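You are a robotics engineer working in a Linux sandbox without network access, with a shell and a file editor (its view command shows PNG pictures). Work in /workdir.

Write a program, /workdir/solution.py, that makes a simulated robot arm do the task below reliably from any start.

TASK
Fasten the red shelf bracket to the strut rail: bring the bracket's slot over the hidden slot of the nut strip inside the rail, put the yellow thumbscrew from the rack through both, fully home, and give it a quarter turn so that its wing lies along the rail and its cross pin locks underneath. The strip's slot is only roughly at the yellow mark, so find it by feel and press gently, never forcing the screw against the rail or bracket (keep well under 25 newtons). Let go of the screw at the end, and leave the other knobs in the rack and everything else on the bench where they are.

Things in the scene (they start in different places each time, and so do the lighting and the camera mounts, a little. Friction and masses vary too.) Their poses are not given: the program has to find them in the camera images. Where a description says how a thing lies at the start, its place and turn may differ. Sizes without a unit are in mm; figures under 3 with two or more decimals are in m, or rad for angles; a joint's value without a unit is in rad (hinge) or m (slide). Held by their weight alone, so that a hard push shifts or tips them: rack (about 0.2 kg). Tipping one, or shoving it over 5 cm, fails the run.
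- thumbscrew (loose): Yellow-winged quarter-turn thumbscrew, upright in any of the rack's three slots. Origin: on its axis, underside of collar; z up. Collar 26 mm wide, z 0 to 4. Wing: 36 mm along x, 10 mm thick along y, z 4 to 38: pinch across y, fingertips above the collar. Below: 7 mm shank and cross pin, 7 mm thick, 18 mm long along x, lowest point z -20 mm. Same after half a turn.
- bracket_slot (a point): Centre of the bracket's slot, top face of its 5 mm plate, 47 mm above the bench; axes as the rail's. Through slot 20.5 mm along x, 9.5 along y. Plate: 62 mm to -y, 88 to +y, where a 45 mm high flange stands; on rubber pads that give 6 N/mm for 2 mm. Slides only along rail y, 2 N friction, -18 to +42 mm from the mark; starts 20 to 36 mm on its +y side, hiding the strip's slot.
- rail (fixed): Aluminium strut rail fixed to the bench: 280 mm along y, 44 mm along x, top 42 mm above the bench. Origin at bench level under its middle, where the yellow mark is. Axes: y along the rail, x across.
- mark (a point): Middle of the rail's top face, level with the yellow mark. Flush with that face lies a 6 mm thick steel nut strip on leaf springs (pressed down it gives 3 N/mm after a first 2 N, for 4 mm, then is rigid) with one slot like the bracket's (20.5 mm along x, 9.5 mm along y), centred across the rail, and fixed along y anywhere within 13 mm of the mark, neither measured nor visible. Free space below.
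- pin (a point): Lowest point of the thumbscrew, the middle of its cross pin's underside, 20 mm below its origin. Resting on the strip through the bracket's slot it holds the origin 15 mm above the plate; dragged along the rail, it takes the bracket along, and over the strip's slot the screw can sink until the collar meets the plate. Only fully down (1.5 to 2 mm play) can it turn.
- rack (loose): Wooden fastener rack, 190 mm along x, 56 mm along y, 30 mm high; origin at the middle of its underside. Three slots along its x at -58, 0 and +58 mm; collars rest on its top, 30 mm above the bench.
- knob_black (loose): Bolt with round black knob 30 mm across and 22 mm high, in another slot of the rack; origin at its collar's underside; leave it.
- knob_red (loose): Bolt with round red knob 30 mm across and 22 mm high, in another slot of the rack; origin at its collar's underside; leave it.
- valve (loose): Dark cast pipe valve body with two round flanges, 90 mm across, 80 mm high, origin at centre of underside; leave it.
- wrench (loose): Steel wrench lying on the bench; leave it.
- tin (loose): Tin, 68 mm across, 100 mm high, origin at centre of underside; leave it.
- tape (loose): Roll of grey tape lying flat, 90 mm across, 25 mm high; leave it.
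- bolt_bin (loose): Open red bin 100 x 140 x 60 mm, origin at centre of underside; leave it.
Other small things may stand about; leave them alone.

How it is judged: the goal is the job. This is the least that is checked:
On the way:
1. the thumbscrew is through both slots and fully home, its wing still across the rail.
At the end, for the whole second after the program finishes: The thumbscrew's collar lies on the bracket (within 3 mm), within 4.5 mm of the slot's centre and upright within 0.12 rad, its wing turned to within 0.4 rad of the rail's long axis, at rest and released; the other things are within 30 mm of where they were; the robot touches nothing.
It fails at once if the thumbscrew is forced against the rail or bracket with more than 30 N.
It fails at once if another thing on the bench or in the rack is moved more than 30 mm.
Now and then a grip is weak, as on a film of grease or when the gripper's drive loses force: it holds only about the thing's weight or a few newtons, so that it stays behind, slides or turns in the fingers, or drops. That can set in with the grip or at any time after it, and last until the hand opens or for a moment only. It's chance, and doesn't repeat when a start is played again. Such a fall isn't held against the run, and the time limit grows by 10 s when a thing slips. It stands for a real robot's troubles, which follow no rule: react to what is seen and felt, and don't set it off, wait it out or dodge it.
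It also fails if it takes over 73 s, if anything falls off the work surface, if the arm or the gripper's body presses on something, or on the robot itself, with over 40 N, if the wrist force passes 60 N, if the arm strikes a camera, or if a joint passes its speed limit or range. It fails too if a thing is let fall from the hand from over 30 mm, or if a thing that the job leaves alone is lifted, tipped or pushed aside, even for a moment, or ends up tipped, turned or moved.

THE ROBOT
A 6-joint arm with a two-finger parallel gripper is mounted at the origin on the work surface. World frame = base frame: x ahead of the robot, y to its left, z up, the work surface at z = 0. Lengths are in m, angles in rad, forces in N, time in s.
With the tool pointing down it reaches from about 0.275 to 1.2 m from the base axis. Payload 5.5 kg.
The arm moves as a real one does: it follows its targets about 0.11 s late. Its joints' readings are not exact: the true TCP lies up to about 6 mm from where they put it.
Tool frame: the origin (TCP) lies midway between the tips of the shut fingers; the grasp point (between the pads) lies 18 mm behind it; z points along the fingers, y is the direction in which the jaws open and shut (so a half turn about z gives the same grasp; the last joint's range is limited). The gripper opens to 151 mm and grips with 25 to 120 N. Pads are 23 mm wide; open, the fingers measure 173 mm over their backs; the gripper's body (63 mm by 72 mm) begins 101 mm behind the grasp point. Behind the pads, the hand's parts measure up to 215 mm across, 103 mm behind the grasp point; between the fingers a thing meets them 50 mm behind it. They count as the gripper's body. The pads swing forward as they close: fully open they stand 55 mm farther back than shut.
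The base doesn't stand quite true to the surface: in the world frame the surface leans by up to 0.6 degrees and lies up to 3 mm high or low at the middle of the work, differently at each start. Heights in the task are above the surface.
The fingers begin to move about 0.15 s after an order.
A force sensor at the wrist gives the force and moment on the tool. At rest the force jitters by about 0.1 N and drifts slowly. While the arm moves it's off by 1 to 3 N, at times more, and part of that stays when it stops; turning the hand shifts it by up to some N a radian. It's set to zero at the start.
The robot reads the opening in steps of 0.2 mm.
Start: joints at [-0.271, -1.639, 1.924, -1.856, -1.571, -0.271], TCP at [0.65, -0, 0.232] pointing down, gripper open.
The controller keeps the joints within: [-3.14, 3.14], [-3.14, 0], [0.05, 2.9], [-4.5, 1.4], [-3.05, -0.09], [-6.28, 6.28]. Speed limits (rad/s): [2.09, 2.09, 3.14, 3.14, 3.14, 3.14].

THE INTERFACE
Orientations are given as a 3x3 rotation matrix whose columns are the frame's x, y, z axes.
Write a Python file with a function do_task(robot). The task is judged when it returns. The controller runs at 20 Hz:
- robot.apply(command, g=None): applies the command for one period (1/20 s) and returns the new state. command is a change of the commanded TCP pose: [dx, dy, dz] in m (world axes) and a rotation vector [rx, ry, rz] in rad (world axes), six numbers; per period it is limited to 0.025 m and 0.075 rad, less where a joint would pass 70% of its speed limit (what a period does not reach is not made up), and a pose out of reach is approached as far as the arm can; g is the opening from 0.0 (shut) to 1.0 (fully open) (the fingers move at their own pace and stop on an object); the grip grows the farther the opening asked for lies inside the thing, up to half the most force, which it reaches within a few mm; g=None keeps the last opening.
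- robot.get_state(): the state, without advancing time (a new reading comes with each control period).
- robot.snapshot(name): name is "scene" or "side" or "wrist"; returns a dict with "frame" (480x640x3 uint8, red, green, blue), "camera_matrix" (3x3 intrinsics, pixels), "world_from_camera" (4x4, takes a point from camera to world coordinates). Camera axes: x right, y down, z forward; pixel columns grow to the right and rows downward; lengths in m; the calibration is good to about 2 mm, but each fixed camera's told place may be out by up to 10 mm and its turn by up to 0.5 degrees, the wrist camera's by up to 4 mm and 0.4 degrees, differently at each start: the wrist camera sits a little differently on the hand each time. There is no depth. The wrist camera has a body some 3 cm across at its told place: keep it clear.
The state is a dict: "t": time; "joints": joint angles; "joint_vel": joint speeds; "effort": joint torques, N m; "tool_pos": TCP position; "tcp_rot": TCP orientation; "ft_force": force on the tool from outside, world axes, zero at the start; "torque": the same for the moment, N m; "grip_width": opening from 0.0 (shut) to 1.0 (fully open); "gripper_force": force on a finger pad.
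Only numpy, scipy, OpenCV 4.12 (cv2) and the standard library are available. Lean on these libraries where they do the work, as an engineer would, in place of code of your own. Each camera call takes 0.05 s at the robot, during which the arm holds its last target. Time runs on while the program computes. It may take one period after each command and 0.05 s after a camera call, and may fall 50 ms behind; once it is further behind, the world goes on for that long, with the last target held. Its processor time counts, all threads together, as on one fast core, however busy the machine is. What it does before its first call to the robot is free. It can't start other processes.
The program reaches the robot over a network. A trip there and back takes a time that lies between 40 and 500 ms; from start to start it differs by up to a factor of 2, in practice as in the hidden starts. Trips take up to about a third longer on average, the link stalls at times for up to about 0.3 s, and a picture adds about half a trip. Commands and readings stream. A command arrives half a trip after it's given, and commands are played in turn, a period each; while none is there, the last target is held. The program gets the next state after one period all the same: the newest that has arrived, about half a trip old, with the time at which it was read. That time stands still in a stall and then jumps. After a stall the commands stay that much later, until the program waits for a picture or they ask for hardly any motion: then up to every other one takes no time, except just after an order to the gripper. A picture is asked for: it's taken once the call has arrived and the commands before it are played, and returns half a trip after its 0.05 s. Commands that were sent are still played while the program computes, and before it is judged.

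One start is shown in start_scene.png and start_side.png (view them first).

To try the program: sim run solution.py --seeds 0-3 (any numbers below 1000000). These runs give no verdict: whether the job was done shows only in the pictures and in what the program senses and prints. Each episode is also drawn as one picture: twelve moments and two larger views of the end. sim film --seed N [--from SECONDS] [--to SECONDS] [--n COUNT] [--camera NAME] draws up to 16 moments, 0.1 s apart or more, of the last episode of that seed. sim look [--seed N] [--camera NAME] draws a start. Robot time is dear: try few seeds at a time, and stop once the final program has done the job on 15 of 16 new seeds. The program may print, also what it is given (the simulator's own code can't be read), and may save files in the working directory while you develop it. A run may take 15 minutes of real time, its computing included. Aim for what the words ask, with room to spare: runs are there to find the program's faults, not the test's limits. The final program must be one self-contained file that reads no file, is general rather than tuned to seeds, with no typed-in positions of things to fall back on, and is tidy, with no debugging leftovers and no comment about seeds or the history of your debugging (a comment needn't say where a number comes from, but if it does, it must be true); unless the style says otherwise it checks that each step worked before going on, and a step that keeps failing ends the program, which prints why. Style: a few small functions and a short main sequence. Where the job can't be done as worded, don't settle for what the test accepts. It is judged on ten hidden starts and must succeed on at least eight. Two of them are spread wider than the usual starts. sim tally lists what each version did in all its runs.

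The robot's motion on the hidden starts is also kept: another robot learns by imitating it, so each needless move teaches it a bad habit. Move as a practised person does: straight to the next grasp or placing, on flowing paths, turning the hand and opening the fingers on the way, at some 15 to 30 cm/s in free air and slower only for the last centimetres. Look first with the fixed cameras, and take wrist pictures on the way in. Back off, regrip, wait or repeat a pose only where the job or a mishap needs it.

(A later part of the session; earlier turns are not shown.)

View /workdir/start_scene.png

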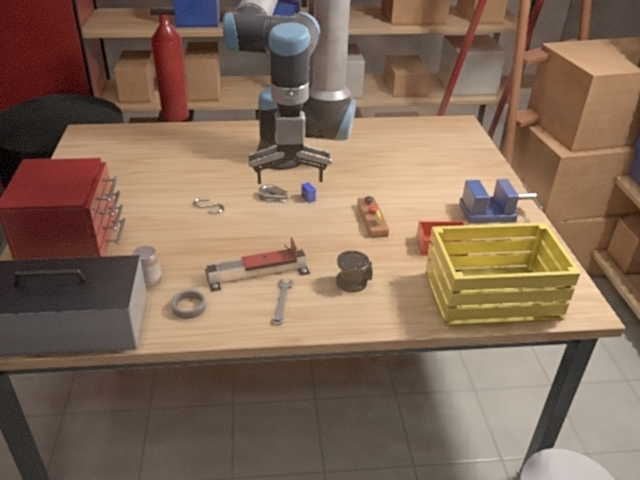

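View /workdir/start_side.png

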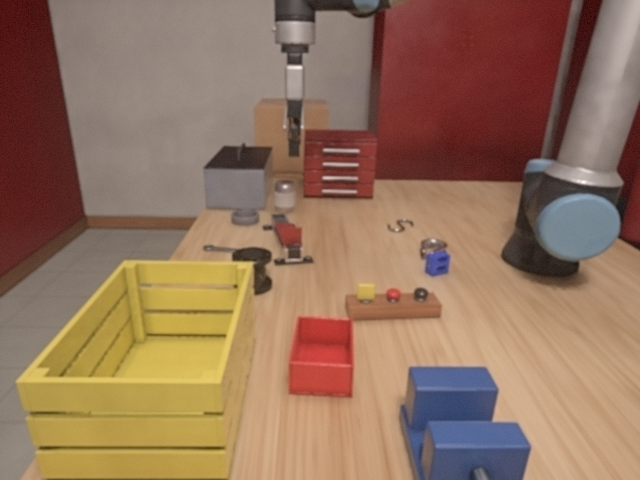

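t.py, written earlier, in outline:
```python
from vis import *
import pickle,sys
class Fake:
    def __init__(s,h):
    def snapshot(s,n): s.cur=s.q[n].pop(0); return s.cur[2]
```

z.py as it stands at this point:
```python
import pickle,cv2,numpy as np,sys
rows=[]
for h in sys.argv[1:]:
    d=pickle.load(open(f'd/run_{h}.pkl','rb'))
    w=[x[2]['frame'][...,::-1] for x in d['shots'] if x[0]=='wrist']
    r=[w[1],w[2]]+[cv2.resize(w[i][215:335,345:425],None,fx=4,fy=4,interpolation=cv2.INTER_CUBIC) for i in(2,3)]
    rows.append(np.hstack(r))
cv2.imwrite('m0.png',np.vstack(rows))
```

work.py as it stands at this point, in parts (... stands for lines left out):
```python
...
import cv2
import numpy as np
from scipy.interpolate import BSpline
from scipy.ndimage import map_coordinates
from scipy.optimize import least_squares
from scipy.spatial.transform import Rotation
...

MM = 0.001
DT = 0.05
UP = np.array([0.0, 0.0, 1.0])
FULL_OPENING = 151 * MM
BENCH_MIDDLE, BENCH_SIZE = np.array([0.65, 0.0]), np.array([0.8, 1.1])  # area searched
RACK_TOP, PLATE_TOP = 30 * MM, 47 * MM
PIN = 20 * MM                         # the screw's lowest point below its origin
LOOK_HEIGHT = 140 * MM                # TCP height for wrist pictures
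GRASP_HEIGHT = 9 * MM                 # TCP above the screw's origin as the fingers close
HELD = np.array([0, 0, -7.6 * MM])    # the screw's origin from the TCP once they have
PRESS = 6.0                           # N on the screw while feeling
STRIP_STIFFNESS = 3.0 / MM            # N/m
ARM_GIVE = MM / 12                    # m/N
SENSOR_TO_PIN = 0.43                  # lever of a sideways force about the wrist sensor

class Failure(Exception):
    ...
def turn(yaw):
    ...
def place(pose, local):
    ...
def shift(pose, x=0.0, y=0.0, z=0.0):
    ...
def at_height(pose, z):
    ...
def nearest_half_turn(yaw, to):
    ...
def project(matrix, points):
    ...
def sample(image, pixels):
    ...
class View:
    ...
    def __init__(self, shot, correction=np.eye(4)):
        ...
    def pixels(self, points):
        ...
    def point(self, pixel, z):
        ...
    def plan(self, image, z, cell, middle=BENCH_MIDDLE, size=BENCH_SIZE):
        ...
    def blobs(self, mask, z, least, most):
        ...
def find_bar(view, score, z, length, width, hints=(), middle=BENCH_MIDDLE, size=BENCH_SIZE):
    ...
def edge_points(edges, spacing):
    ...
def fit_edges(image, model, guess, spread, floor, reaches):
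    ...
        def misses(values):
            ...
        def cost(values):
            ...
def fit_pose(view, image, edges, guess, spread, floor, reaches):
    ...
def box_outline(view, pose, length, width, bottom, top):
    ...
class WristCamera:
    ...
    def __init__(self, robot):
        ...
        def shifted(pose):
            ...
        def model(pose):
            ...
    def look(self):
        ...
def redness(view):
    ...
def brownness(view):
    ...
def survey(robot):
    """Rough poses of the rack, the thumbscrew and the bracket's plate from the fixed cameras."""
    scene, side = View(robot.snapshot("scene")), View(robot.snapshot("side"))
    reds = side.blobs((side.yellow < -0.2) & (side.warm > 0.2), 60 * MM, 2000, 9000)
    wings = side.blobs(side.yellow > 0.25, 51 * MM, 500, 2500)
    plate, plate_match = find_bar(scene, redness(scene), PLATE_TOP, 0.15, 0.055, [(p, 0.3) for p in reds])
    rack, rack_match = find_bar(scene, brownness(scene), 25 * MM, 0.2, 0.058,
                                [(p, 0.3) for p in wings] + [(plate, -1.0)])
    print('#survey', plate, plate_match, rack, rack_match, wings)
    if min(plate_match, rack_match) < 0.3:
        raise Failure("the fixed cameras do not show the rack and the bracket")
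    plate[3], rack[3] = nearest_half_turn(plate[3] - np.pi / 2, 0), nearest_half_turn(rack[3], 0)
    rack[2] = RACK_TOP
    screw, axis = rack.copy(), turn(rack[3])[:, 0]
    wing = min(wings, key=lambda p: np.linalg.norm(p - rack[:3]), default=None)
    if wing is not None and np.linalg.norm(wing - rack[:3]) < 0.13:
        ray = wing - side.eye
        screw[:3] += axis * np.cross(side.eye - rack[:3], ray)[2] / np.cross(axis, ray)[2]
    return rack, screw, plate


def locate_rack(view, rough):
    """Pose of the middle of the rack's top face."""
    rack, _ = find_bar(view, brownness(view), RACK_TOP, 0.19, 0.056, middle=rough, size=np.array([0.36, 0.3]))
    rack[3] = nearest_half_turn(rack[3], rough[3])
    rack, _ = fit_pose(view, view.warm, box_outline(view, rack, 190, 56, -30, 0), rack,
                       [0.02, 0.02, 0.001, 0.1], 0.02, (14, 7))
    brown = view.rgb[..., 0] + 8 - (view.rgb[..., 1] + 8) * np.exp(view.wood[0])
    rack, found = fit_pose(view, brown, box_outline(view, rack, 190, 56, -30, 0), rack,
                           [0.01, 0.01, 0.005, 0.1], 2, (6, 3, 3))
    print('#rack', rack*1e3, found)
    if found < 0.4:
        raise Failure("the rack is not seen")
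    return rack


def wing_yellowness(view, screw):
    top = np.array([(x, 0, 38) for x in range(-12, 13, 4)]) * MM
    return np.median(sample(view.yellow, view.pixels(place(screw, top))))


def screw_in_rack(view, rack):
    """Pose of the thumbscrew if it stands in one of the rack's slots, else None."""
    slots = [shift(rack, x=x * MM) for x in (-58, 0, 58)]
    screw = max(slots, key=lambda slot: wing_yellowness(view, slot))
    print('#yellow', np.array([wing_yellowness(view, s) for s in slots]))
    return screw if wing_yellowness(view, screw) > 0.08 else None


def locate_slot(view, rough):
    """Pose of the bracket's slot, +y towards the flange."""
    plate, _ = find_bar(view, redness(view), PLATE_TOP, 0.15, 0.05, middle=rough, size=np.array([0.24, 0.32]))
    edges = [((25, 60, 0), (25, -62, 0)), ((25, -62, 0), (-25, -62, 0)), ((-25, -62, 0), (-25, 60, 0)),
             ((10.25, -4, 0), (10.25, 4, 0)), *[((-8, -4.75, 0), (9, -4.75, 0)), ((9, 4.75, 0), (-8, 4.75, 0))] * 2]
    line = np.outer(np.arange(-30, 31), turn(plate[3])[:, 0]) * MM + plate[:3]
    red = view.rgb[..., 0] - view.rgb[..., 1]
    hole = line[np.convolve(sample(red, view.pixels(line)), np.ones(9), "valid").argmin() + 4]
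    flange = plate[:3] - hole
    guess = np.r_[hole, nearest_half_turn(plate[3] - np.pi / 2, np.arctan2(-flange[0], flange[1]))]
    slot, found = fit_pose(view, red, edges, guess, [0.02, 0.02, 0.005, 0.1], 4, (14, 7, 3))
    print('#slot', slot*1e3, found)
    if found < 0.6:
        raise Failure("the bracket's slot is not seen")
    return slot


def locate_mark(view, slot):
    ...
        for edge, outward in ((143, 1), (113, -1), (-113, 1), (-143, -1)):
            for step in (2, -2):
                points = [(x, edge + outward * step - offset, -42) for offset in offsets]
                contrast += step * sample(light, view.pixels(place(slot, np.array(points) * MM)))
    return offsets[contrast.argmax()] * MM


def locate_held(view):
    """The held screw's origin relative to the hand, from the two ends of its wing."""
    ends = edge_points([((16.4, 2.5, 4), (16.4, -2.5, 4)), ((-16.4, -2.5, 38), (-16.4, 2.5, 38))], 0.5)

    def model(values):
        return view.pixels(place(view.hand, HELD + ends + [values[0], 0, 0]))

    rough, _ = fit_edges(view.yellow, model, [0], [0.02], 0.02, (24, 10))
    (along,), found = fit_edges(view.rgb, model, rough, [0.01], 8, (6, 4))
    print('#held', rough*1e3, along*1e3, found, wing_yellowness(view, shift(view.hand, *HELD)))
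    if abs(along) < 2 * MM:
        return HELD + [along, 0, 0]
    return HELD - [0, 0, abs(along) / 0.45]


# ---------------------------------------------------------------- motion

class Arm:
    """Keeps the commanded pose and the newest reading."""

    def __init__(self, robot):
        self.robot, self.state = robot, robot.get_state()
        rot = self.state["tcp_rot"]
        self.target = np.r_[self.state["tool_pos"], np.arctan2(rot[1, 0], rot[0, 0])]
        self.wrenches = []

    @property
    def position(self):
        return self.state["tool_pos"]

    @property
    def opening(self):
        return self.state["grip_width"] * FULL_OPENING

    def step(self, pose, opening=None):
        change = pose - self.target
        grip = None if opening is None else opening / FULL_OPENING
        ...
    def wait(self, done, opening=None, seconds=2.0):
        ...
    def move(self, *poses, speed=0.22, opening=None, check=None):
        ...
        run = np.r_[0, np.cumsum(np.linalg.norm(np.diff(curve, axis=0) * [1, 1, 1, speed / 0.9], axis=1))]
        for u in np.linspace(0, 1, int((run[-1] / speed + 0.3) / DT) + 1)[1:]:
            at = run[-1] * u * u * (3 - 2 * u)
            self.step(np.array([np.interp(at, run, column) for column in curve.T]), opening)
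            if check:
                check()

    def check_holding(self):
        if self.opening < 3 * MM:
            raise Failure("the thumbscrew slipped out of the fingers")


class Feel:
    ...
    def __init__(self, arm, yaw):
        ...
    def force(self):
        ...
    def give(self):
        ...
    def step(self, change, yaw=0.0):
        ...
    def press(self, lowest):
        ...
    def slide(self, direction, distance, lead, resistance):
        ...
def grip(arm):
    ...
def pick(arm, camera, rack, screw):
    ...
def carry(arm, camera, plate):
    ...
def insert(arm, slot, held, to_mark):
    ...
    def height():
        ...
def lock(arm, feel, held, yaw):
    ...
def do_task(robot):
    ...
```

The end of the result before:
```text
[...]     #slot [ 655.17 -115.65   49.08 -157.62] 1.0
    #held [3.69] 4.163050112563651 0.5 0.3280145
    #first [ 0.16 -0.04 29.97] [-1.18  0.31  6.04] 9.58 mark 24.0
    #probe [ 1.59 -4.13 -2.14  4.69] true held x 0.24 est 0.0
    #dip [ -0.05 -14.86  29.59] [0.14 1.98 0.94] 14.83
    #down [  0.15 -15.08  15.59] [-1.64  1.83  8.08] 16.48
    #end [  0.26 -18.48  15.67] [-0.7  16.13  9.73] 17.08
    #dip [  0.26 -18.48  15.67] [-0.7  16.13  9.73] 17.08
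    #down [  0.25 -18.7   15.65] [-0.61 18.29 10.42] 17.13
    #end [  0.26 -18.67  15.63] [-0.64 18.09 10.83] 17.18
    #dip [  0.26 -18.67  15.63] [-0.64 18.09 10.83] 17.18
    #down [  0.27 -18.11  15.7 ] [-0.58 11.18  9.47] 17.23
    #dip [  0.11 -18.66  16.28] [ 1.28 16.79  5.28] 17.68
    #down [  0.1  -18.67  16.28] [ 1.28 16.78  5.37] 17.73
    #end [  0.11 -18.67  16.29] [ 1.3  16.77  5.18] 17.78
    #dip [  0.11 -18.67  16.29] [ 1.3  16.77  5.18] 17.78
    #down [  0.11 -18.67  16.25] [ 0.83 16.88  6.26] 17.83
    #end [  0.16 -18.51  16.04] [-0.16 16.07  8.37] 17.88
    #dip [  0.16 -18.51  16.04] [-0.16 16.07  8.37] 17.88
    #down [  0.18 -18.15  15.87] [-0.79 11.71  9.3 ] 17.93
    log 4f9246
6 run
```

```bash
cd /workdir; python3 plot.py 4f9246; sed -i 's/for i in(2,3)\]/for i in(2,2)]/; s/215:335/222:342/' z.py; python3 z.py 4f9246 284fb4 81a6e7 357516
```

View /workdir/p.png

View /workdir/m0.png

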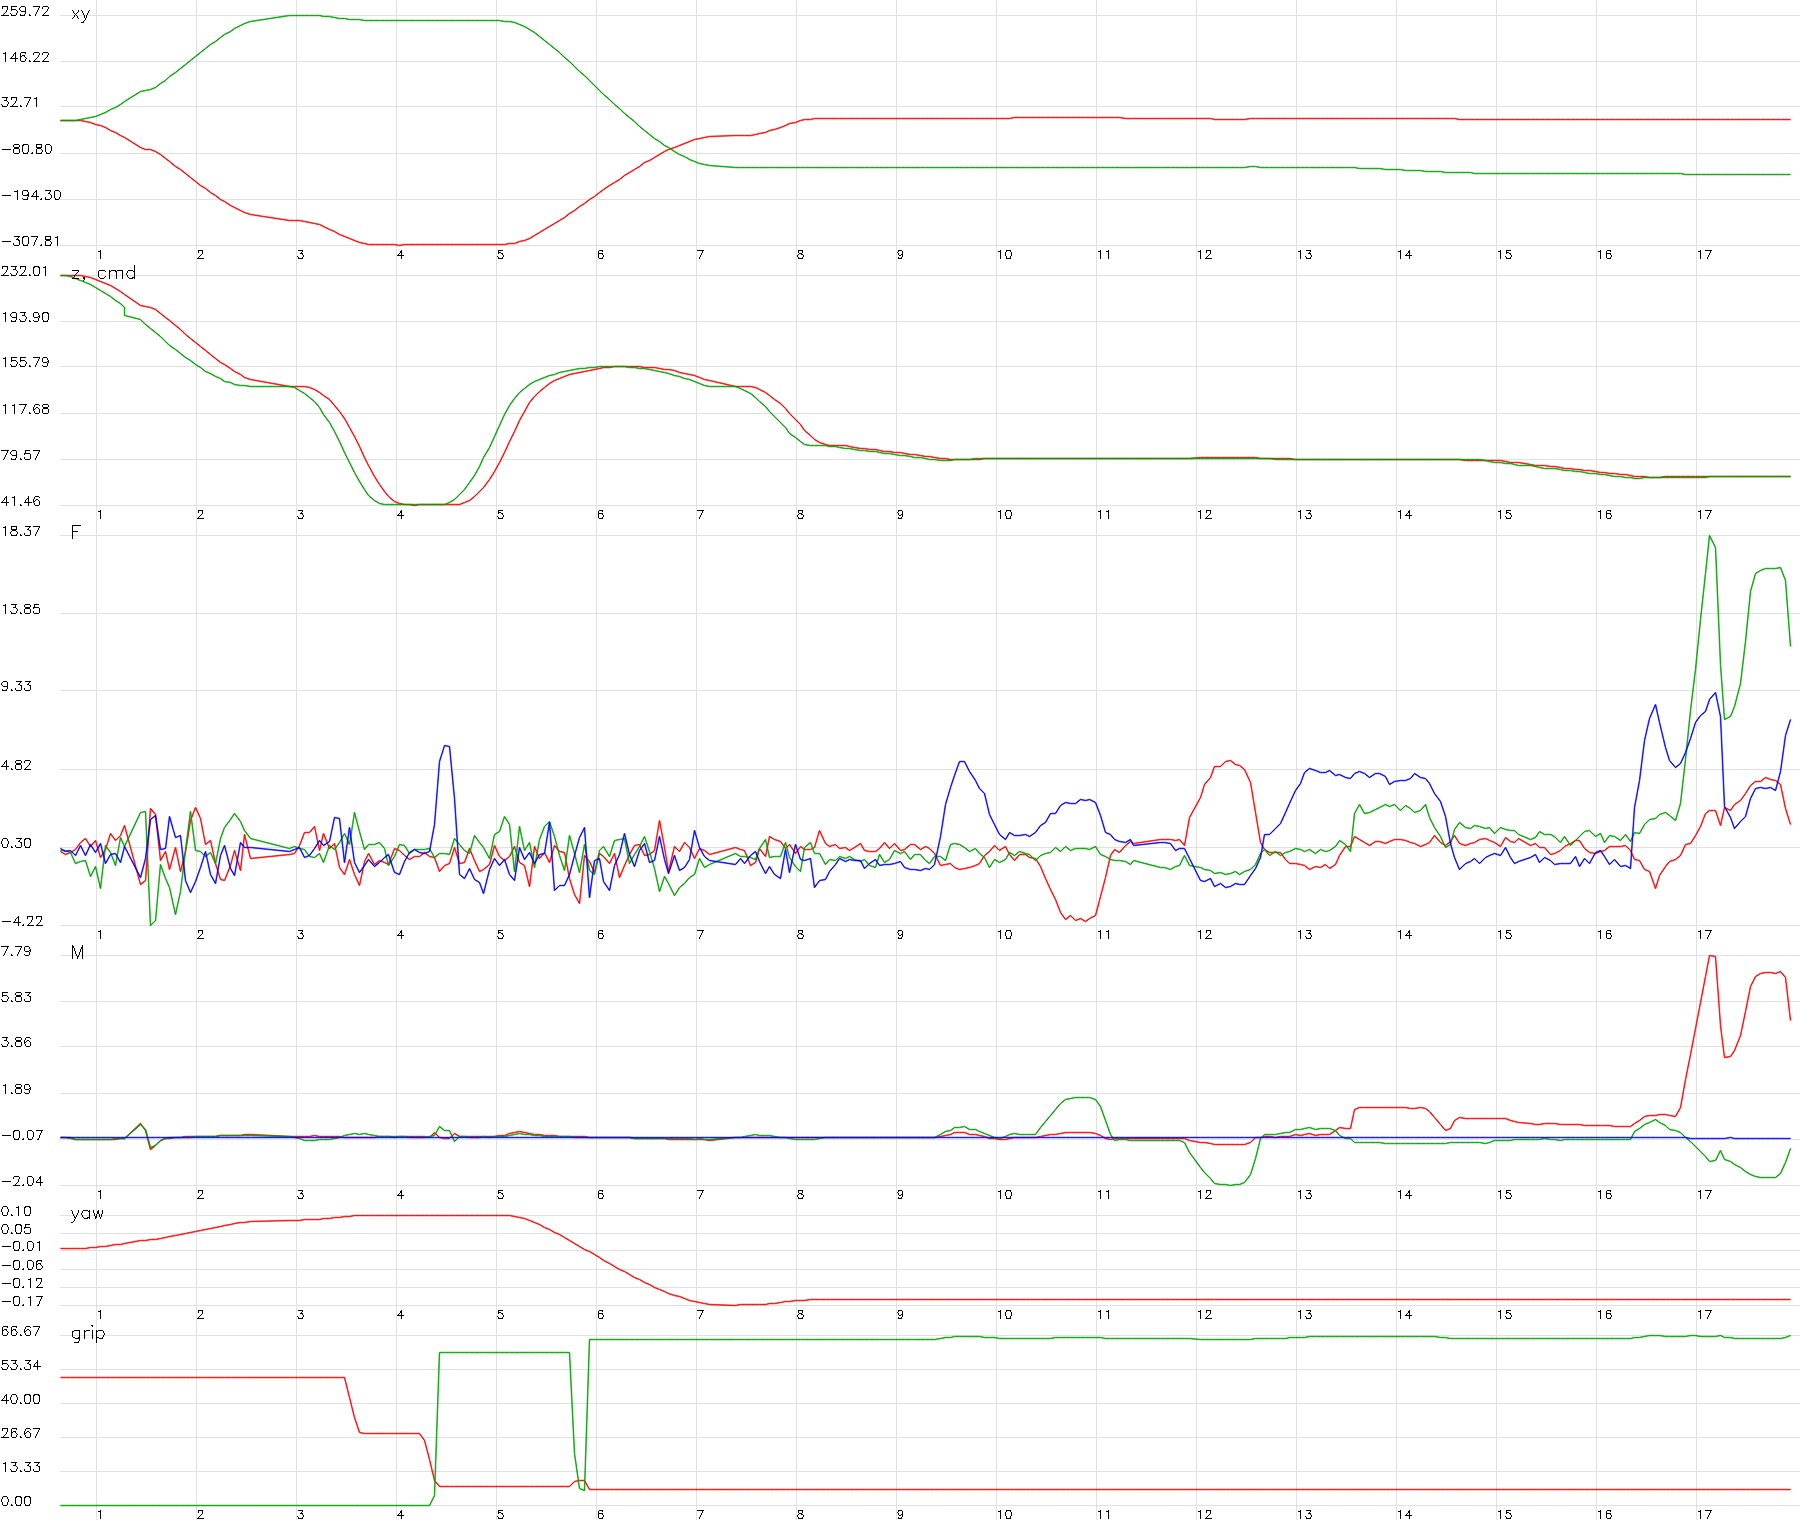

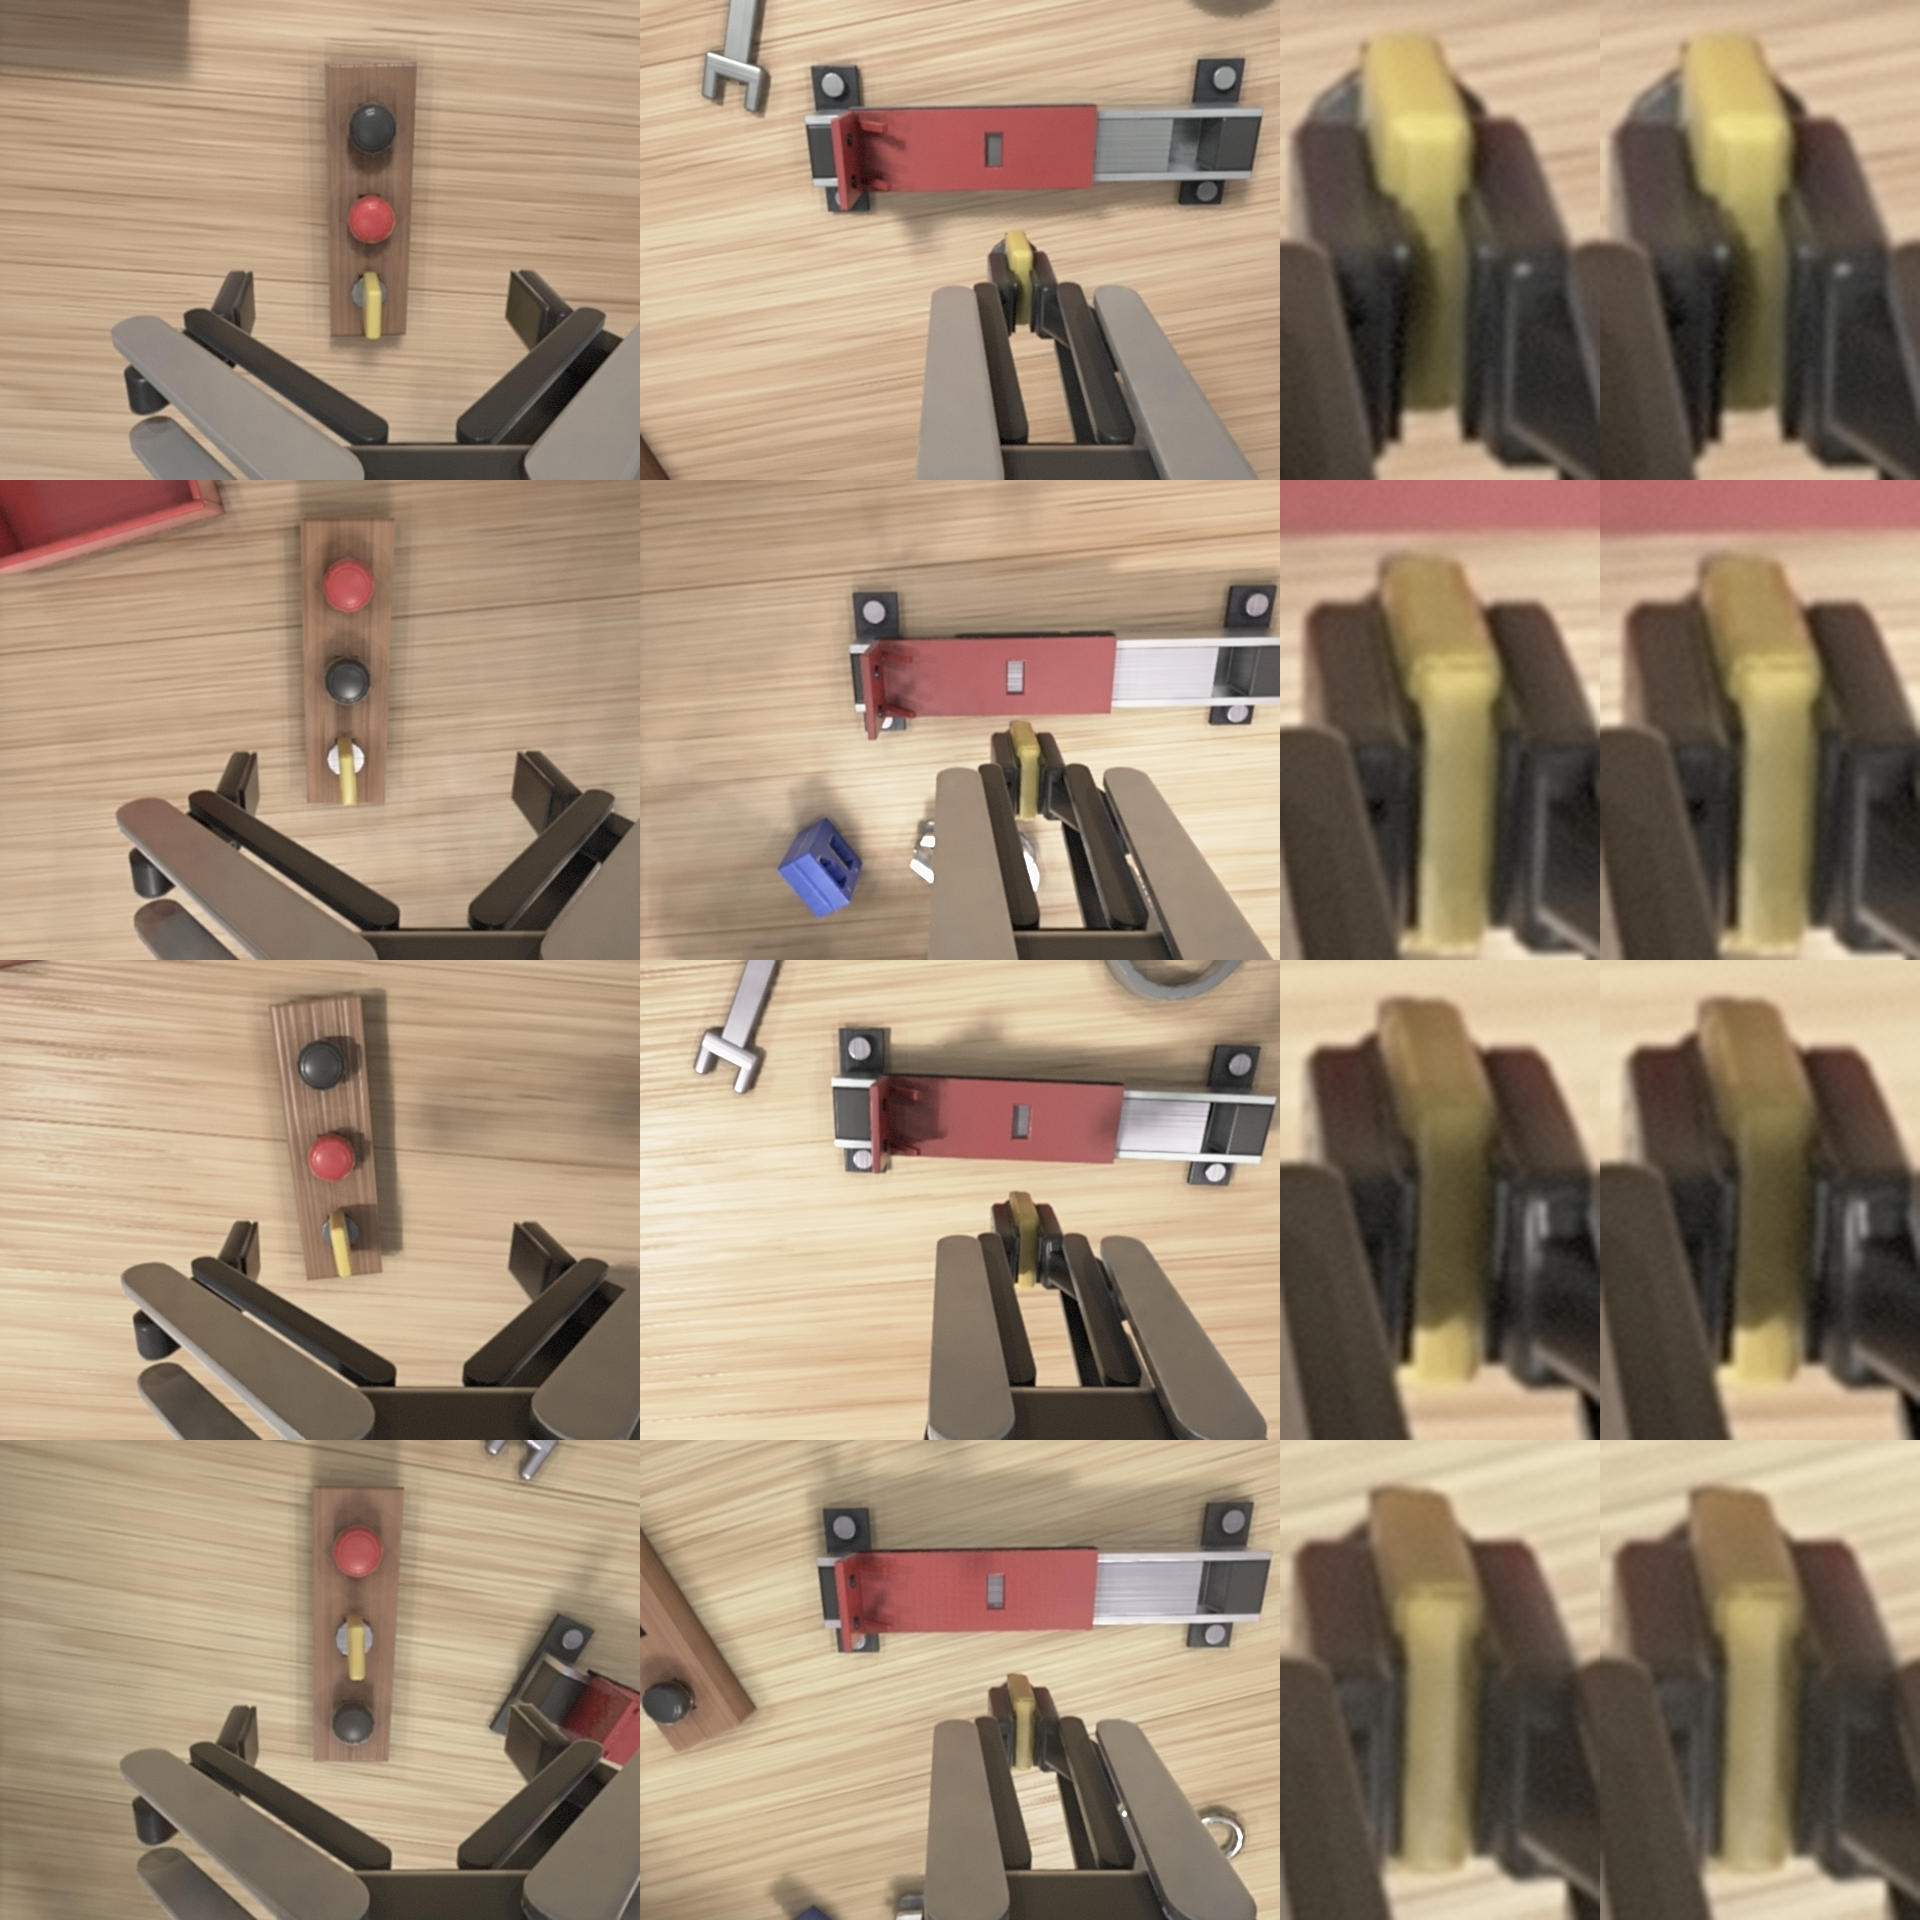

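```bash
cd /workdir; python3 - <<'E'
s=open('work.py').read()
a=s.index('def locate_held'); b=s.index('# ---------------------------------------------------------------- motion')
s=s[:a]+'''def locate_held(view):
    """The held screw's origin relative to the hand, from the two rounded ends of its wing."""
    shifts = []
    for end in (((15.7, 2.5, 4), (15.7, -2.5, 4)), ((-17.1, -2.5, 38), (-17.1, 2.5, 38))):
        points = edge_points([end], 0.5) + HELD

        def model(values):
            return view.pixels(place(view.hand, points + [values[0], 0, 0]))

        rough = fit_edges(view.yellow, model, [0], [0.02], 0.02, (30,))[0]
        sharp, found = fit_edges(view.rgb, model, rough, [0.01], 8, (6, 4))
        shifts.append(sharp[0] if found > 0.5 else 0.0)
        print('#held', rough*1e3, sharp*1e3, found)  # DBG
    along = np.mean(shifts) if np.ptp(shifts) < 1.2 * MM else np.median([*shifts, 0])
    if along < 1.6 * MM:
        return HELD + [along, 0, 0]
    return HELD - UP * along / 0.38  # seen from this slant, a slide downwards looks like a shift


def locate_wing(view, screw):
    """Pose of the released screw near where it is expected, whichever way its wing points."""
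    turns = [screw + [0, 0, 0, yaw] for yaw in np.radians(np.arange(-90, 90, 10))]
    guess = max(turns, key=lambda pose: wing_yellowness(view, pose, np.mean))
    seen, found = fit_pose(view, view.yellow, box_outline(view, guess, 35, 10, 4, 38), guess,
                           [0.01, 0.01, 1e-6, 0.3], 0.04, (10, 6, 4))
    print('#final', (seen - screw) * 1e3, found, wing_yellowness(view, seen))  # DBG
    if wing_yellowness(view, seen) < 0.08 or np.linalg.norm((seen - screw)[:3]) > 4 * MM:
        raise Failure("the thumbscrew is not seen seated on the bracket")
    return seen


'''+s[b:]
s=s.replace("def wing_yellowness(view, screw):\n    top = np.array([(x, 0, 38) for x in range(-12, 13, 4)]) * MM\n    return np.median(","def wing_yellowness(view, screw):\n    top = np.array([(x, 0, 38) for x in range(-15, 16, 3)]) * MM\n    return np.mean(").replace("(view, pose, np.mean)","(view, pose)")
a=s.index('def locate_rack'); b=s.index('def locate_slot')
s=s[:a]+'''def wing_yellowness(view, screw):
    top = np.array([(x, 0, 38) for x in range(-15, 16, 3)]) * MM
    return np.mean(sample(view.yellow, view.pixels(place(screw, top))))


def locate_rack(view, rough):
    """Poses of the middle of the rack's top face and of the thumbscrew standing in it."""
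    rack, _ = find_bar(view, brownness(view), RACK_TOP, 0.19, 0.056, middle=rough, size=np.array([0.36, 0.3]))
    rack[3] = nearest_half_turn(rack[3], rough[3])
    rack, _ = fit_pose(view, view.warm, box_outline(view, rack, 190, 56, -30, 0), rack,
                       [0.02, 0.02, 0.001, 0.1], 0.02, (14, 7))
    brown = view.rgb[..., 0] + 8 - (view.rgb[..., 1] + 8) * np.exp(view.wood[0])
    rack, found = fit_pose(view, brown, box_outline(view, rack, 190, 56, -30, 0), rack,
                           [0.01, 0.01, 0.005, 0.1], 2, (6, 3, 3))
    slots = [shift(rack, x=x * MM) for x in (-58, 0, 58)]
    screw = max(slots, key=lambda slot: wing_yellowness(view, slot))
    print('#rack', rack*1e3, found, np.array([wing_yellowness(view, s) for s in slots]))  # DBG
    if found < 0.4:
        raise Failure("the rack is not seen")
    if wing_yellowness(view, screw) < 0.08:
        raise Failure("the thumbscrew is not in the rack")
    return rack, screw


'''+s[b:]
s=s.replace("side.yellow > 0.25, 51","side.yellow > 0.18, 51")
s=s.replace("GRASP_HEIGHT = 9 * MM  ","GRASP_HEIGHT = 8 * MM  ").replace("-7.6 * MM","-8.4 * MM")
s=s.replace('''PIN = 20 * MM                         # the screw's lowest point below its origin
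''','''PIN = 20 * MM                         # the screw's lowest point below its origin
ON_STRIP = 15 * MM                    # its origin above the plate when the pin rests on the strip
''')
for k in("#cal'","#survey'","#slot'"):
    i=s.index(k); j=s.index('\n',i); s=s[:j]+'  # DBG'+s[j:]
a=s.index('    def check_holding')
s=s[:a]+'''    @property
    def grip_is_firm(self):
        return self.state["gripper_force"] > 20

    def check_holding(self):
        if self.opening < 2 * MM:
            raise Failure("the thumbscrew slipped out of the fingers")

    def close(self):
        self.wait(lambda: self.grip_is_firm, opening=0.0, seconds=1.2)
        if not (self.grip_is_firm and 2 * MM < self.opening < 14 * MM):
            raise Failure("the fingers did not close firmly on the wing")

    def open(self, opening):
        if not self.wait(lambda: self.opening > 18 * MM, opening):
            raise Failure("the fingers did not open")


class Feel:
    """Gentle moves in contact, in the rail's axes.

    The readings come late, so the target never runs more than a few millimetres ahead of the
    position last read: that bounds the force whatever the delay.
    """

    def __init__(self, arm, slot):
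        self.arm, self.slot, self.axes = arm, slot, turn(slot[3])
        arm.wait(lambda: np.linalg.norm(arm.position - arm.target[:3]) < 1.0 * MM)
        self.zero = np.mean(arm.wrenches[-2:], axis=0)

    def force(self):
        """Force on the screw; sideways it is taken from the moment, which is much steadier."""
        force, moment = (self.arm.wrenches[-1] - self.zero).reshape(2, 3) @ self.axes
        return np.array([-moment[1] / SENSOR_TO_PIN, moment[0] / SENSOR_TO_PIN, force[2]])

    def give(self):
        """A small sideways step that yields to the sideways force."""
        side = self.force() * [1, 1, 0]
        return self.axes @ np.clip(0.02 * MM * (side - np.clip(side, -1, 1)), -0.15 * MM, 0.15 * MM)

    def step(self, change, yaw=0.0):
        self.arm.step(self.arm.target + np.r_[change, yaw])
        self.arm.check_holding()

    def press(self):
        """Sink until something carries the screw and lean on it. Returns the TCP's height over the plate."""
        arm = self.arm
        for _ in range(200):
            load, z = self.force()[2], arm.position[2]
            lead = ARM_GIVE * load + (PRESS - load) / STRIP_STIFFNESS
            if load > 0.75 * PRESS:
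                print('#press', (arm.position - self.slot[:3]) @ self.axes * 1e3, self.force(), round(arm.state['t'], 2))  # DBG
                self.step(UP * (z - lead - arm.target[2]))
                return z + (load - PRESS) / STRIP_STIFFNESS - self.slot[2]
            if z < self.slot[2] - 2 * MM:
                break
            self.step(self.give() - UP * np.clip(arm.target[2] - (z - 1.3 * lead), 0, 0.7 * MM))
        raise Failure("pressing down met nothing")

    def slide(self, axis, goal, lead, resistance):
        """Slide the TCP to a coordinate from the slot. Returns what ended it: "dip", "wall" or "goal".

        Past a dip it goes on by lead, to the middle of the opening; from a wall it backs off.
        """
        arm, line = self.arm, self.axes[:, axis]
        goal += self.slot[:3] @ line
        sign = np.sign(goal - arm.target[:3] @ line)
        way, goal = sign * line, sign * goal
        for _ in range(400):
            force, here, aim = self.force(), arm.position @ way, arm.target[:3] @ way
            if force[2] < 0.5 * PRESS and -sign * force[axis] < resistance:
                outcome, rest = "dip", min(here + lead, goal)
            elif -sign * force[axis] >= resistance:
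                outcome, rest = "wall", here - 1.5 * MM
            elif here > goal - 0.8 * MM:
                outcome, rest = "goal", goal
            else:
                self.step(way * np.clip(min(here + 1.2 * lead, goal) - aim, 0, 0.22 * lead))
                continue
            print('#slide', outcome, (arm.position - self.slot[:3]) @ self.axes * 1e3, force, round(arm.state['t'], 2))  # DBG
            for _ in range(3):
                self.step(way * (rest - aim) / 3)
            if outcome == "wall":
                arm.wait(lambda: abs(self.force()[axis]) < resistance / 2)
            return outcome
        raise Failure("the arm did not follow while sliding")


# ---------------------------------------------------------------- the job

def retry(step, tries=3):
    for left in reversed(range(tries)):
        try:
            return step()
        except Failure as why:
            if not left:
                raise
            print(f"Trying again: {why}.")


def grasp(arm, screw):
    """Come down over the wing and pinch it, fingertips just above the collar."""
    hand = shift(screw, z=GRASP_HEIGHT)
    arm.move(shift(hand, z=0.07), shift(hand, z=0.04), hand, speed=0.17, opening=28 * MM)
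    arm.close()


def fetch(arm, camera, rough_rack, rough_screw, rough_plate):
    """Take the screw from the rack and over the flange. Returns a view of the bracket and its slot."""
    ahead = np.clip((rough_rack - rough_screw)[:3] @ turn(rough_rack[3])[:, 0], 0, 0.05)
    look = at_height(shift(rough_screw, x=ahead), LOOK_HEIGHT)
    if arm.target[2] < 0.1:
        arm.open(28 * MM)
        arm.move(at_height(arm.target, LOOK_HEIGHT), look)
    arm.move(look, opening=110 * MM)
    rack, screw = locate_rack(camera.look(), rough_rack)
    grasp(arm, screw)
    plate = rough_plate + (rack - rough_rack) * [1, 1, 0, 0]  # the scene camera errs alike on both
    look = at_height(shift(plate, x=-25 * MM, y=-13 * MM), LOOK_HEIGHT)
    arm.move(shift(arm.target, z=0.07), at_height(arm.target, 0.16), at_height(look, 0.16), look,
             check=arm.check_holding)
    return plate


def aim(arm, camera, plate):
    """Bring the pin just over the bracket's slot."""
    def look():
        view = camera.look()
        return view, locate_slot(view, plate)

    view, slot = retry(look)
    arm.check_holding()
    held = locate_held(view)
    print('#aim', held*1e3, locate_mark(view, slot)*1e3)  # DBG
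    above = shift(slot, *(-held + (PIN + 5 * MM) * UP))
    above = shift(above, *OFFSET)  # DBG
    arm.move(shift(above, z=0.02), above, speed=0.13, check=arm.check_holding)
    return slot, held, locate_mark(view, slot)


def enter_bracket(feel, held):
    """Set the pin on the strip, feeling along the bracket's slot if it lands on the plate instead."""
    slid = held[2] < HELD[2]
    height = feel.press()
    if height + held[2] < ON_STRIP + 1.6 * MM and not slid:
        return height
    for reach in (2.5, -2.5, 5, -5):
        outcome = feel.slide(0, reach * MM - held[0], 1.2 * MM, 4.5)
        before, height = height, feel.press()
        if outcome == "wall" or height < before - 3 * MM:
            return height
    raise Failure("the pin did not enter the bracket's slot")


def regrip(arm, slot):
    """Take a fresh hold of the screw standing on the strip, the fingers caging it meanwhile."""
    arm.move(at_height(arm.target, slot[2] + ON_STRIP + GRASP_HEIGHT + 1 * MM), opening=22 * MM)
    arm.open(22 * MM)
    arm.close()


def sink_home(feel, height, to_mark):
    """Drag the bracket along the rail until the pin finds the strip's slot and the collar lands."""
    ends = [-to_mark - 16 * MM, -to_mark + 16 * MM]
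    for _ in range(10):
        if not feel.arm.grip_is_firm:
            regrip(feel.arm, feel.slot)
            height = feel.press()
        outcome = feel.slide(1, ends[0], 2.6 * MM, 8)
        before, height = height, feel.press()
        if height < before - 11 * MM or height < 11 * MM:
            return
        if outcome != "dip":
            ends.reverse()
    raise Failure("the strip's slot was not found")


def twist(feel, held, angle):
    """Turn the screw about its own axis, easing the pressure, then let go. Returns its pose."""
    arm = feel.arm
    u = np.linspace(0, 1, int(abs(angle) / 0.9 / DT) + 3)
    for i, yaw in enumerate(np.diff(angle * u * u * (3 - 2 * u))):
        swing = (turn(arm.target[3]) - turn(arm.target[3] + yaw)) @ held
        feel.step(swing + feel.give() + UP * 0.1 * MM * (i < 6), yaw)
        if abs(arm.wrenches[-1][5] - feel.zero[5]) > 0.3:
            raise Failure("the thumbscrew jammed while turning")
    print('#turned', feel.force(), arm.state['t'], np.abs(np.array(arm.wrenches[-40:])[:, 5] - feel.zero[5]).max())  # DBG
    screw = at_height(shift(arm.target, *held), feel.slot[2])
    arm.open(45 * MM)
    arm.move(at_height(arm.target, screw[2] + 80 * MM))
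    return screw


def lock(feel, camera, held):
    """Give the quarter turn and see that the wing lies along the rail; if not, turn it the rest."""
    arm, along_rail = feel.arm, feel.slot[3] + np.pi / 2
    for left in (2, 1, 0):
        expected = twist(feel, held, along_rail - arm.target[3])
        screw = retry(lambda: locate_wing(camera.look(), expected), tries=2)
        if abs(screw[3] - along_rail) < 0.2:
            return screw[3] - along_rail
        if left:
            grasp(arm, screw)
            feel, held = Feel(arm, feel.slot), HELD
    raise Failure("the wing does not stay along the rail")


def do_task(robot):
    try:
        arm, camera = Arm(robot), WristCamera(robot)
        rough = retry(lambda: survey(robot))
        plate = retry(lambda: fetch(arm, camera, *rough))
        slot, held, to_mark = aim(arm, camera, plate)
        feel = Feel(arm, slot)
        height = enter_bracket(feel, held)
        sink_home(feel, height, to_mark)
        error = lock(feel, camera, held)
        print(f"Fastened: the wing lies {abs(error):.2f} rad from the rail's axis.")
    except Failure as why:
        print(f"Stopped: {why}.")
'''
open('work.py','w').write(s)
E
cat > t2.py <<'E'
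from work import *
from t import Fake
import glob,sys
np.set_printoptions(precision=2,suppress=True,linewidth=170)
for h in sys.argv[1:]:
    print(h); r=Fake(h); cam=WristCamera(r); rack,screw,plate=survey(r); r2,screw=locate_rack(cam.look(),rack)
    v=cam.look(); print(locate_held(v)*1e3)
E
python3 t2.py 733125 f012e3 357516 81a6e7 284fb4 4f9246 | grep -v '#cal'
```

```text
733125
#survey [ 0.45 -0.07  0.05  1.31] 1.1195313930511475 [0.54 0.13 0.03 2.79] 0.8452734351158142 [array([0.48, 0.17, 0.05])]
#rack [ 518.32  127.73   30.94 -365.29] 0.855191256830601 [ 0.27 -0.58 -0.08]
#held [-0.35] [0.85] 0.7
#held [0.27] [-0.03] 1.0
[ 0.41  0.   -8.4 ]
f012e3
#survey [ 0.46 -0.09  0.05  1.66] 1.0776686668395996 [0.64 0.16 0.03 2.88] 1.0193058252334595 [array([0.56, 0.19, 0.05])]
#rack [ 614.    177.87   29.43 -299.6 ] 0.9233128834355828 [ 0.27 -0.6  -0.08]
#held [13.43] [13.81] 1.0
#held [0.2] [-0.29] 1.0
[ 0.   0.  -8.4]
357516
#survey [ 0.54 -0.15  0.05  1.31] 1.0033864974975586 [0.6  0.09 0.03 0.17] 1.0081502199172974 [array([0.61, 0.1 , 0.05])]
#rack [607.42  94.08  34.95 156.87] 0.9969325153374233 [-0.11  0.19 -0.56]
#held [-0.33] [0.46] 1.0
#held [0.39] [0.35] 1.0
[ 0.4  0.  -8.4]
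81a6e7
#survey [ 0.67 -0.13  0.05  1.48] 1.1936414241790771 [0.42 0.28 0.03 0.09] 0.7991393804550171 [array([0.35, 0.29, 0.05])]
#rack [409.03 299.72  32.44 189.86] 0.6226993865030674 [ 0.29 -0.6  -0.06]
#held [14.57] [15.27] 1.0
#held [0.08] [0.76] 1.0
[ 0.76  0.   -8.4 ]
284fb4
#survey [ 0.45 -0.07  0.05  1.48] 1.1468912363052368 [0.47 0.27 0.03 3.05] 0.6307873725891113 [array([0.41, 0.28, 0.05])]
#rack [478.48 279.77  35.7  -86.24] 0.843558282208589 [ 0.23 -0.05 -0.56]
#held [2.67] [2.51] 1.0
#held [-0.02] [-0.89] 0.9
[ 0.   0.  -8.4]
4f9246
#survey [ 0.65 -0.1   0.05  1.4 ] 1.1822545528411865 [0.41 0.26 0.03 0.09] 0.8265710473060608 [array([0.35, 0.24, 0.05])]
#rack [399.74 251.98  32.48 102.87] 0.855191256830601 [ 0.32 -0.51 -0.05]
#held [4.05] [4.49] 1.0
#held [6.56] [6.1] 1.0
[  0.     0.   -20.23]
```

```bash
cd /workdir; python3 - <<'E'
s=open('work.py').read()
s=s.replace("((15.7, 2.5, 4), (15.7, -2.5, 4)), ((-17.1, -2.5, 38), (-17.1, 2.5, 38))","((15.9, 2.5, 4), (15.9, -2.5, 4)), ((-16.9, -2.5, 38), (-16.9, 2.5, 38))")
s=s.replace("fit_edges(view.yellow, model, [0], [0.02], 0.02, (30,))[0]","fit_edges(np.clip(view.yellow, 0, 0.25), model, [0], [0.02], 0.015, (30,))[0]")
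s=s.replace("8, (6, 4))\n        shifts","8, (3, 3))\n        shifts")
s=s.replace('''    along = np.mean(shifts) if np.ptp(shifts) < 1.2 * MM else np.median([*shifts, 0])
    if along < 1.6 * MM:
        return HELD + [along, 0, 0]
    return HELD - UP * along / 0.38  # seen from this slant, a slide downwards looks like a shift
''','''    if min(shifts) > 1.5 * MM:  # seen from this slant, a slide downwards looks like a shift
        return HELD - UP * np.mean(shifts) / 0.47
    return HELD + [np.mean(shifts) if np.ptp(shifts) < 1.5 * MM else np.median([*shifts, 0]), 0, 0]
''')
open('work.py','w').write(s)
E
python3 t2.py 733125 f012e3 357516 81a6e7 284fb4 4f9246 | grep -v '#cal\|#surv\|#rack'
mk(){ (cat work.py; echo "OFFSET=($1)"; cat rec.py) > dev.py; }
mk 0,0,0; sim run dev.py --seeds 8-13 | grep -v 'drawn'
```

```text
733125
#held [-0.91] [0.7] 0.7
#held [0.08] [-0.23] 1.0
[ 0.23  0.   -8.4 ]
f012e3
#held [-0.94] [-0.29] 1.0
#held [0.08] [-0.5] 1.0
[-0.39  0.   -8.4 ]
357516
#held [-10.86] [-11.93] 0.4
#held [0.24] [0.14] 1.0
[ 0.07  0.   -8.4 ]
81a6e7
#held [-0.76] [-0.18] 1.0
#held [-0.12] [0.56] 1.0
[ 0.19  0.   -8.4 ]
284fb4
#held [-0.81] [-0.57] 0.9
#held [-0.24] [-1.09] 0.9
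[-0.83  0.   -8.4 ]
4f9246
#held [3.87] [4.29] 1.0
#held [6.3] [5.89] 1.0
[  0.     0.   -19.22]
seed 8: ran (17.52 s, 0.35 s of it while the program computed)
  peaks (forces smoothed over 0.04 s; joint_speed as a share of its limit): {'wrist_N': 8.58, 'joint_speed': 0.41}
  printed:
    #cal [ 1.17 -1.8   2.23 -2.36] 1.0
    #survey [ 0.56 -0.04  0.05  1.75] 1.1415079832077026 [0.56 0.15 0.03 3.05] 0.8386096954345703 [array([0.51, 0.13, 0.05])]
    #rack [ 514.79  161.63   29.26 -130.64] 0.6256830601092896 [-0.07  0.3  -0.59]
    #slot [535.83 -50.87  47.33 175.76] 1.0
    #held [-0.3] [1.41] 0.8
    #held [-0.42] [-0.02] 0.7
    #aim [ 0.7  0.  -8.4] 32.5
    #press [-0.61 -0.05 21.43] [-0.91  0.64  5.19] 7.9
    #slide dip [ -0.76 -34.61  20.61] [0.14 1.93 1.11] 11.25
    #press [ -0.7  -36.81   7.2 ] [-1.33  1.81  4.98] 13.2
    #turned [-0.6  -0.42  4.98] 15.05 0.10648521886544247
    #final [ 0.9  -0.44 -0.   -7.96] 0.7156862745098039 0.3055852
    Fastened: the wing lies 0.01 rad from the rail's axis.
    log 7d111e
seed 9: ran (16.16 s, 0.2 s of it while the program computed)
  peaks (forces smoothed over 0.04 s; joint_speed as a share of its limit): {'wrist_N': 9.04, 'joint_speed': 0.41}
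  printed:
    #cal [-2.   -0.5   2.32 -0.35] 1.0
    #survey [0.49 0.   0.05 1.75] 1.095901370048523 [0.62 0.24 0.03 0.35] 0.9055497646331787 [array([0.62, 0.28, 0.05])]
    #rack [613.73 247.    30.73 312.87] 0.9508196721311475 [-0.1   0.18 -0.56]
    #slot [488.53 -21.75  49.55 168.21] 1.0
    #held [-3.35] [-4.] 0.2
    #held [-0.82] [-1.19] 1.0
    #aim [-0.59  0.   -8.4 ] 31.5
    #press [ 0.69 -0.05 21.37] [-0.85  0.59  4.9 ] 8.12
    #slide dip [  0.76 -19.08  20.73] [0.24 1.47 1.16] 10.02
    #press [  0.58 -21.29   7.06] [-1.12  1.86  4.55] 11.67
    #turned [-1.02  1.47  6.01] 13.5167 0.09450545867440877
    #final [ 0.26  0.29 -0.   32.78] 0.6862745098039216 0.16218744
    Fastened: the wing lies 0.03 rad from the rail's axis.
    log 0958ee
seed 10: ran (4.71 s, 0.19 s of it while the program computed)
  peaks (forces smoothed over 0.04 s; joint_speed as a share of its limit): {'wrist_N': 2.93, 'joint_speed': 0.19}
  printed:
    #cal [ 2.36 -2.07 -0.69  1.75] 1.0
    #survey [ 0.7  -0.01  0.05  1.31] 1.1643571853637695 [0.61 0.3  0.03 0.26] 0.7848666906356812 [array([0.6 , 0.31, 0.05])]
    #rack [594.96 417.72  27.38  35.51] 0.17486338797814208 [-0.91 -0.37  0.01]
    Trying again: the rack is not seen.
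    #rack [583.82 416.37  23.4    4.26] 0.14754098360655737 [-0.66 -0.34 -0.1 ]
    Trying again: the rack is not seen.
    #rack [600.96 416.95  37.85  14.84] 0.27049180327868855 [-0.84 -0.39  0.01]
    Stopped: the rack is not seen.
    log 68afe0
seed 11: ran (15.52 s, 0.14 s of it while the program computed)
  peaks (forces smoothed over 0.04 s; joint_speed as a share of its limit): {'wrist_N': 8.64, 'joint_speed': 0.41}
  printed:
    #cal [-1.97 -2.99  0.25 -3.14] 0.9444444444444444
    #survey [ 0.48 -0.17  0.05  1.31] 1.141507625579834 [0.53 0.23 0.03 2.97] 0.6256533861160278 [array([0.45, 0.25, 0.05])]
    #rack [ 494.74  247.54   26.13 -205.9 ] 0.8524590163934426 [ 0.3  -0.09 -0.59]
    #slot [ 483.16 -166.38   44.42 -276.44] 1.0
    #held [-0.42] [0.72] 0.8
    #held [-0.85] [0.58] 0.6
    #aim [ 0.65  0.   -8.4 ] 22.0
    #press [-0.5  -0.06 22.62] [-0.93  0.34  5.37] 8.72
    #slide dip [-0.39 -8.46 22.2 ] [0.23 0.49 2.47] 9.67
    #press [ -0.69 -10.68   8.55] [-1.    1.81  4.94] 11.22
    #turned [-0.86  1.35  5.7 ] 13.0667 0.04205125075825066
    #final [  0.15  -0.8   -0.   -20.62] 0.6862745098039216 0.33354843
    Fastened: the wing lies 0.02 rad from the rail's axis.
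    log 79dd6c
seed 12: ran (16.76 s, 0.28 s of it while the program computed)
  peaks (forces smoothed over 0.04 s; joint_speed as a share of its limit): {'wrist_N': 8.92, 'joint_speed': 0.41}
  printed:
    #cal [ 0.33 -0.2   4.14 -0.26] 0.9722222222222222
    #survey [ 0.66 -0.12  0.05  1.4 ] 0.8786798119544983 [0.62 0.2  0.03 0.26] 0.8163808584213257 [array([0.65, 0.22, 0.05])]
    #rack [592.21 210.    33.08 211.33] 0.8333333333333334 [-0.03 -0.54  0.32]
    #slot [ 635.29 -129.06   50.48 -190.54] 1.0
    #held [-0.62] [0.65] 0.9
    #held [-0.48] [-0.81] 1.0
    #aim [-0.08  0.   -8.4 ] 21.5
    #press [ 0.27 -0.06 23.2 ] [-0.92  0.28  5.57] 8.04
    #slide dip [  0.35 -30.83  22.87] [0.31 0.75 1.79] 10.94
    #press [  0.18 -33.07   8.88] [-1.32  1.84  6.58] 12.44
    #turned [-0.94  1.35  5.61] 14.2917 0.03493134412338785
    #final [-0.29  0.36 -0.   22.36] 0.5784313725490197 0.24818884
    Fastened: the wing lies 0.02 rad from the rail's axis.
    log 4ca0f6
seed 13: ran (4.73 s, 0.42 s of it while the program computed)
  peaks (forces smoothed over 0.04 s; joint_speed as a share of its limit): {'wrist_N': 1.13, 'joint_speed': 0.18}
  printed:
    #cal [-2.54 -0.92  3.63 -1.72] 1.0
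    #survey [0.7  0.03 0.05 1.4 ] 1.1899815797805786 [0.62 0.23 0.03 0.35] 0.6691664457321167 [array([0.54, 0.22, 0.05])]
    #rack [ 594.93  312.15   29.61 -667.45] 0.08282208588957055 [-0.84 -0.16 -0.41]
    Trying again: the rack is not seen.
    #rack [ 592.98  306.79   29.49 -754.71] 0.12568306010928962 [-0.83 -0.09 -0.1 ]
    Trying again: the rack is not seen.
    #rack [ 593.59  308.03   33.56 -776.18] 0.11202185792349727 [-0.84 -0.11 -0.1 ]
    Stopped: the rack is not seen.
    log 7554ad
6 run
```

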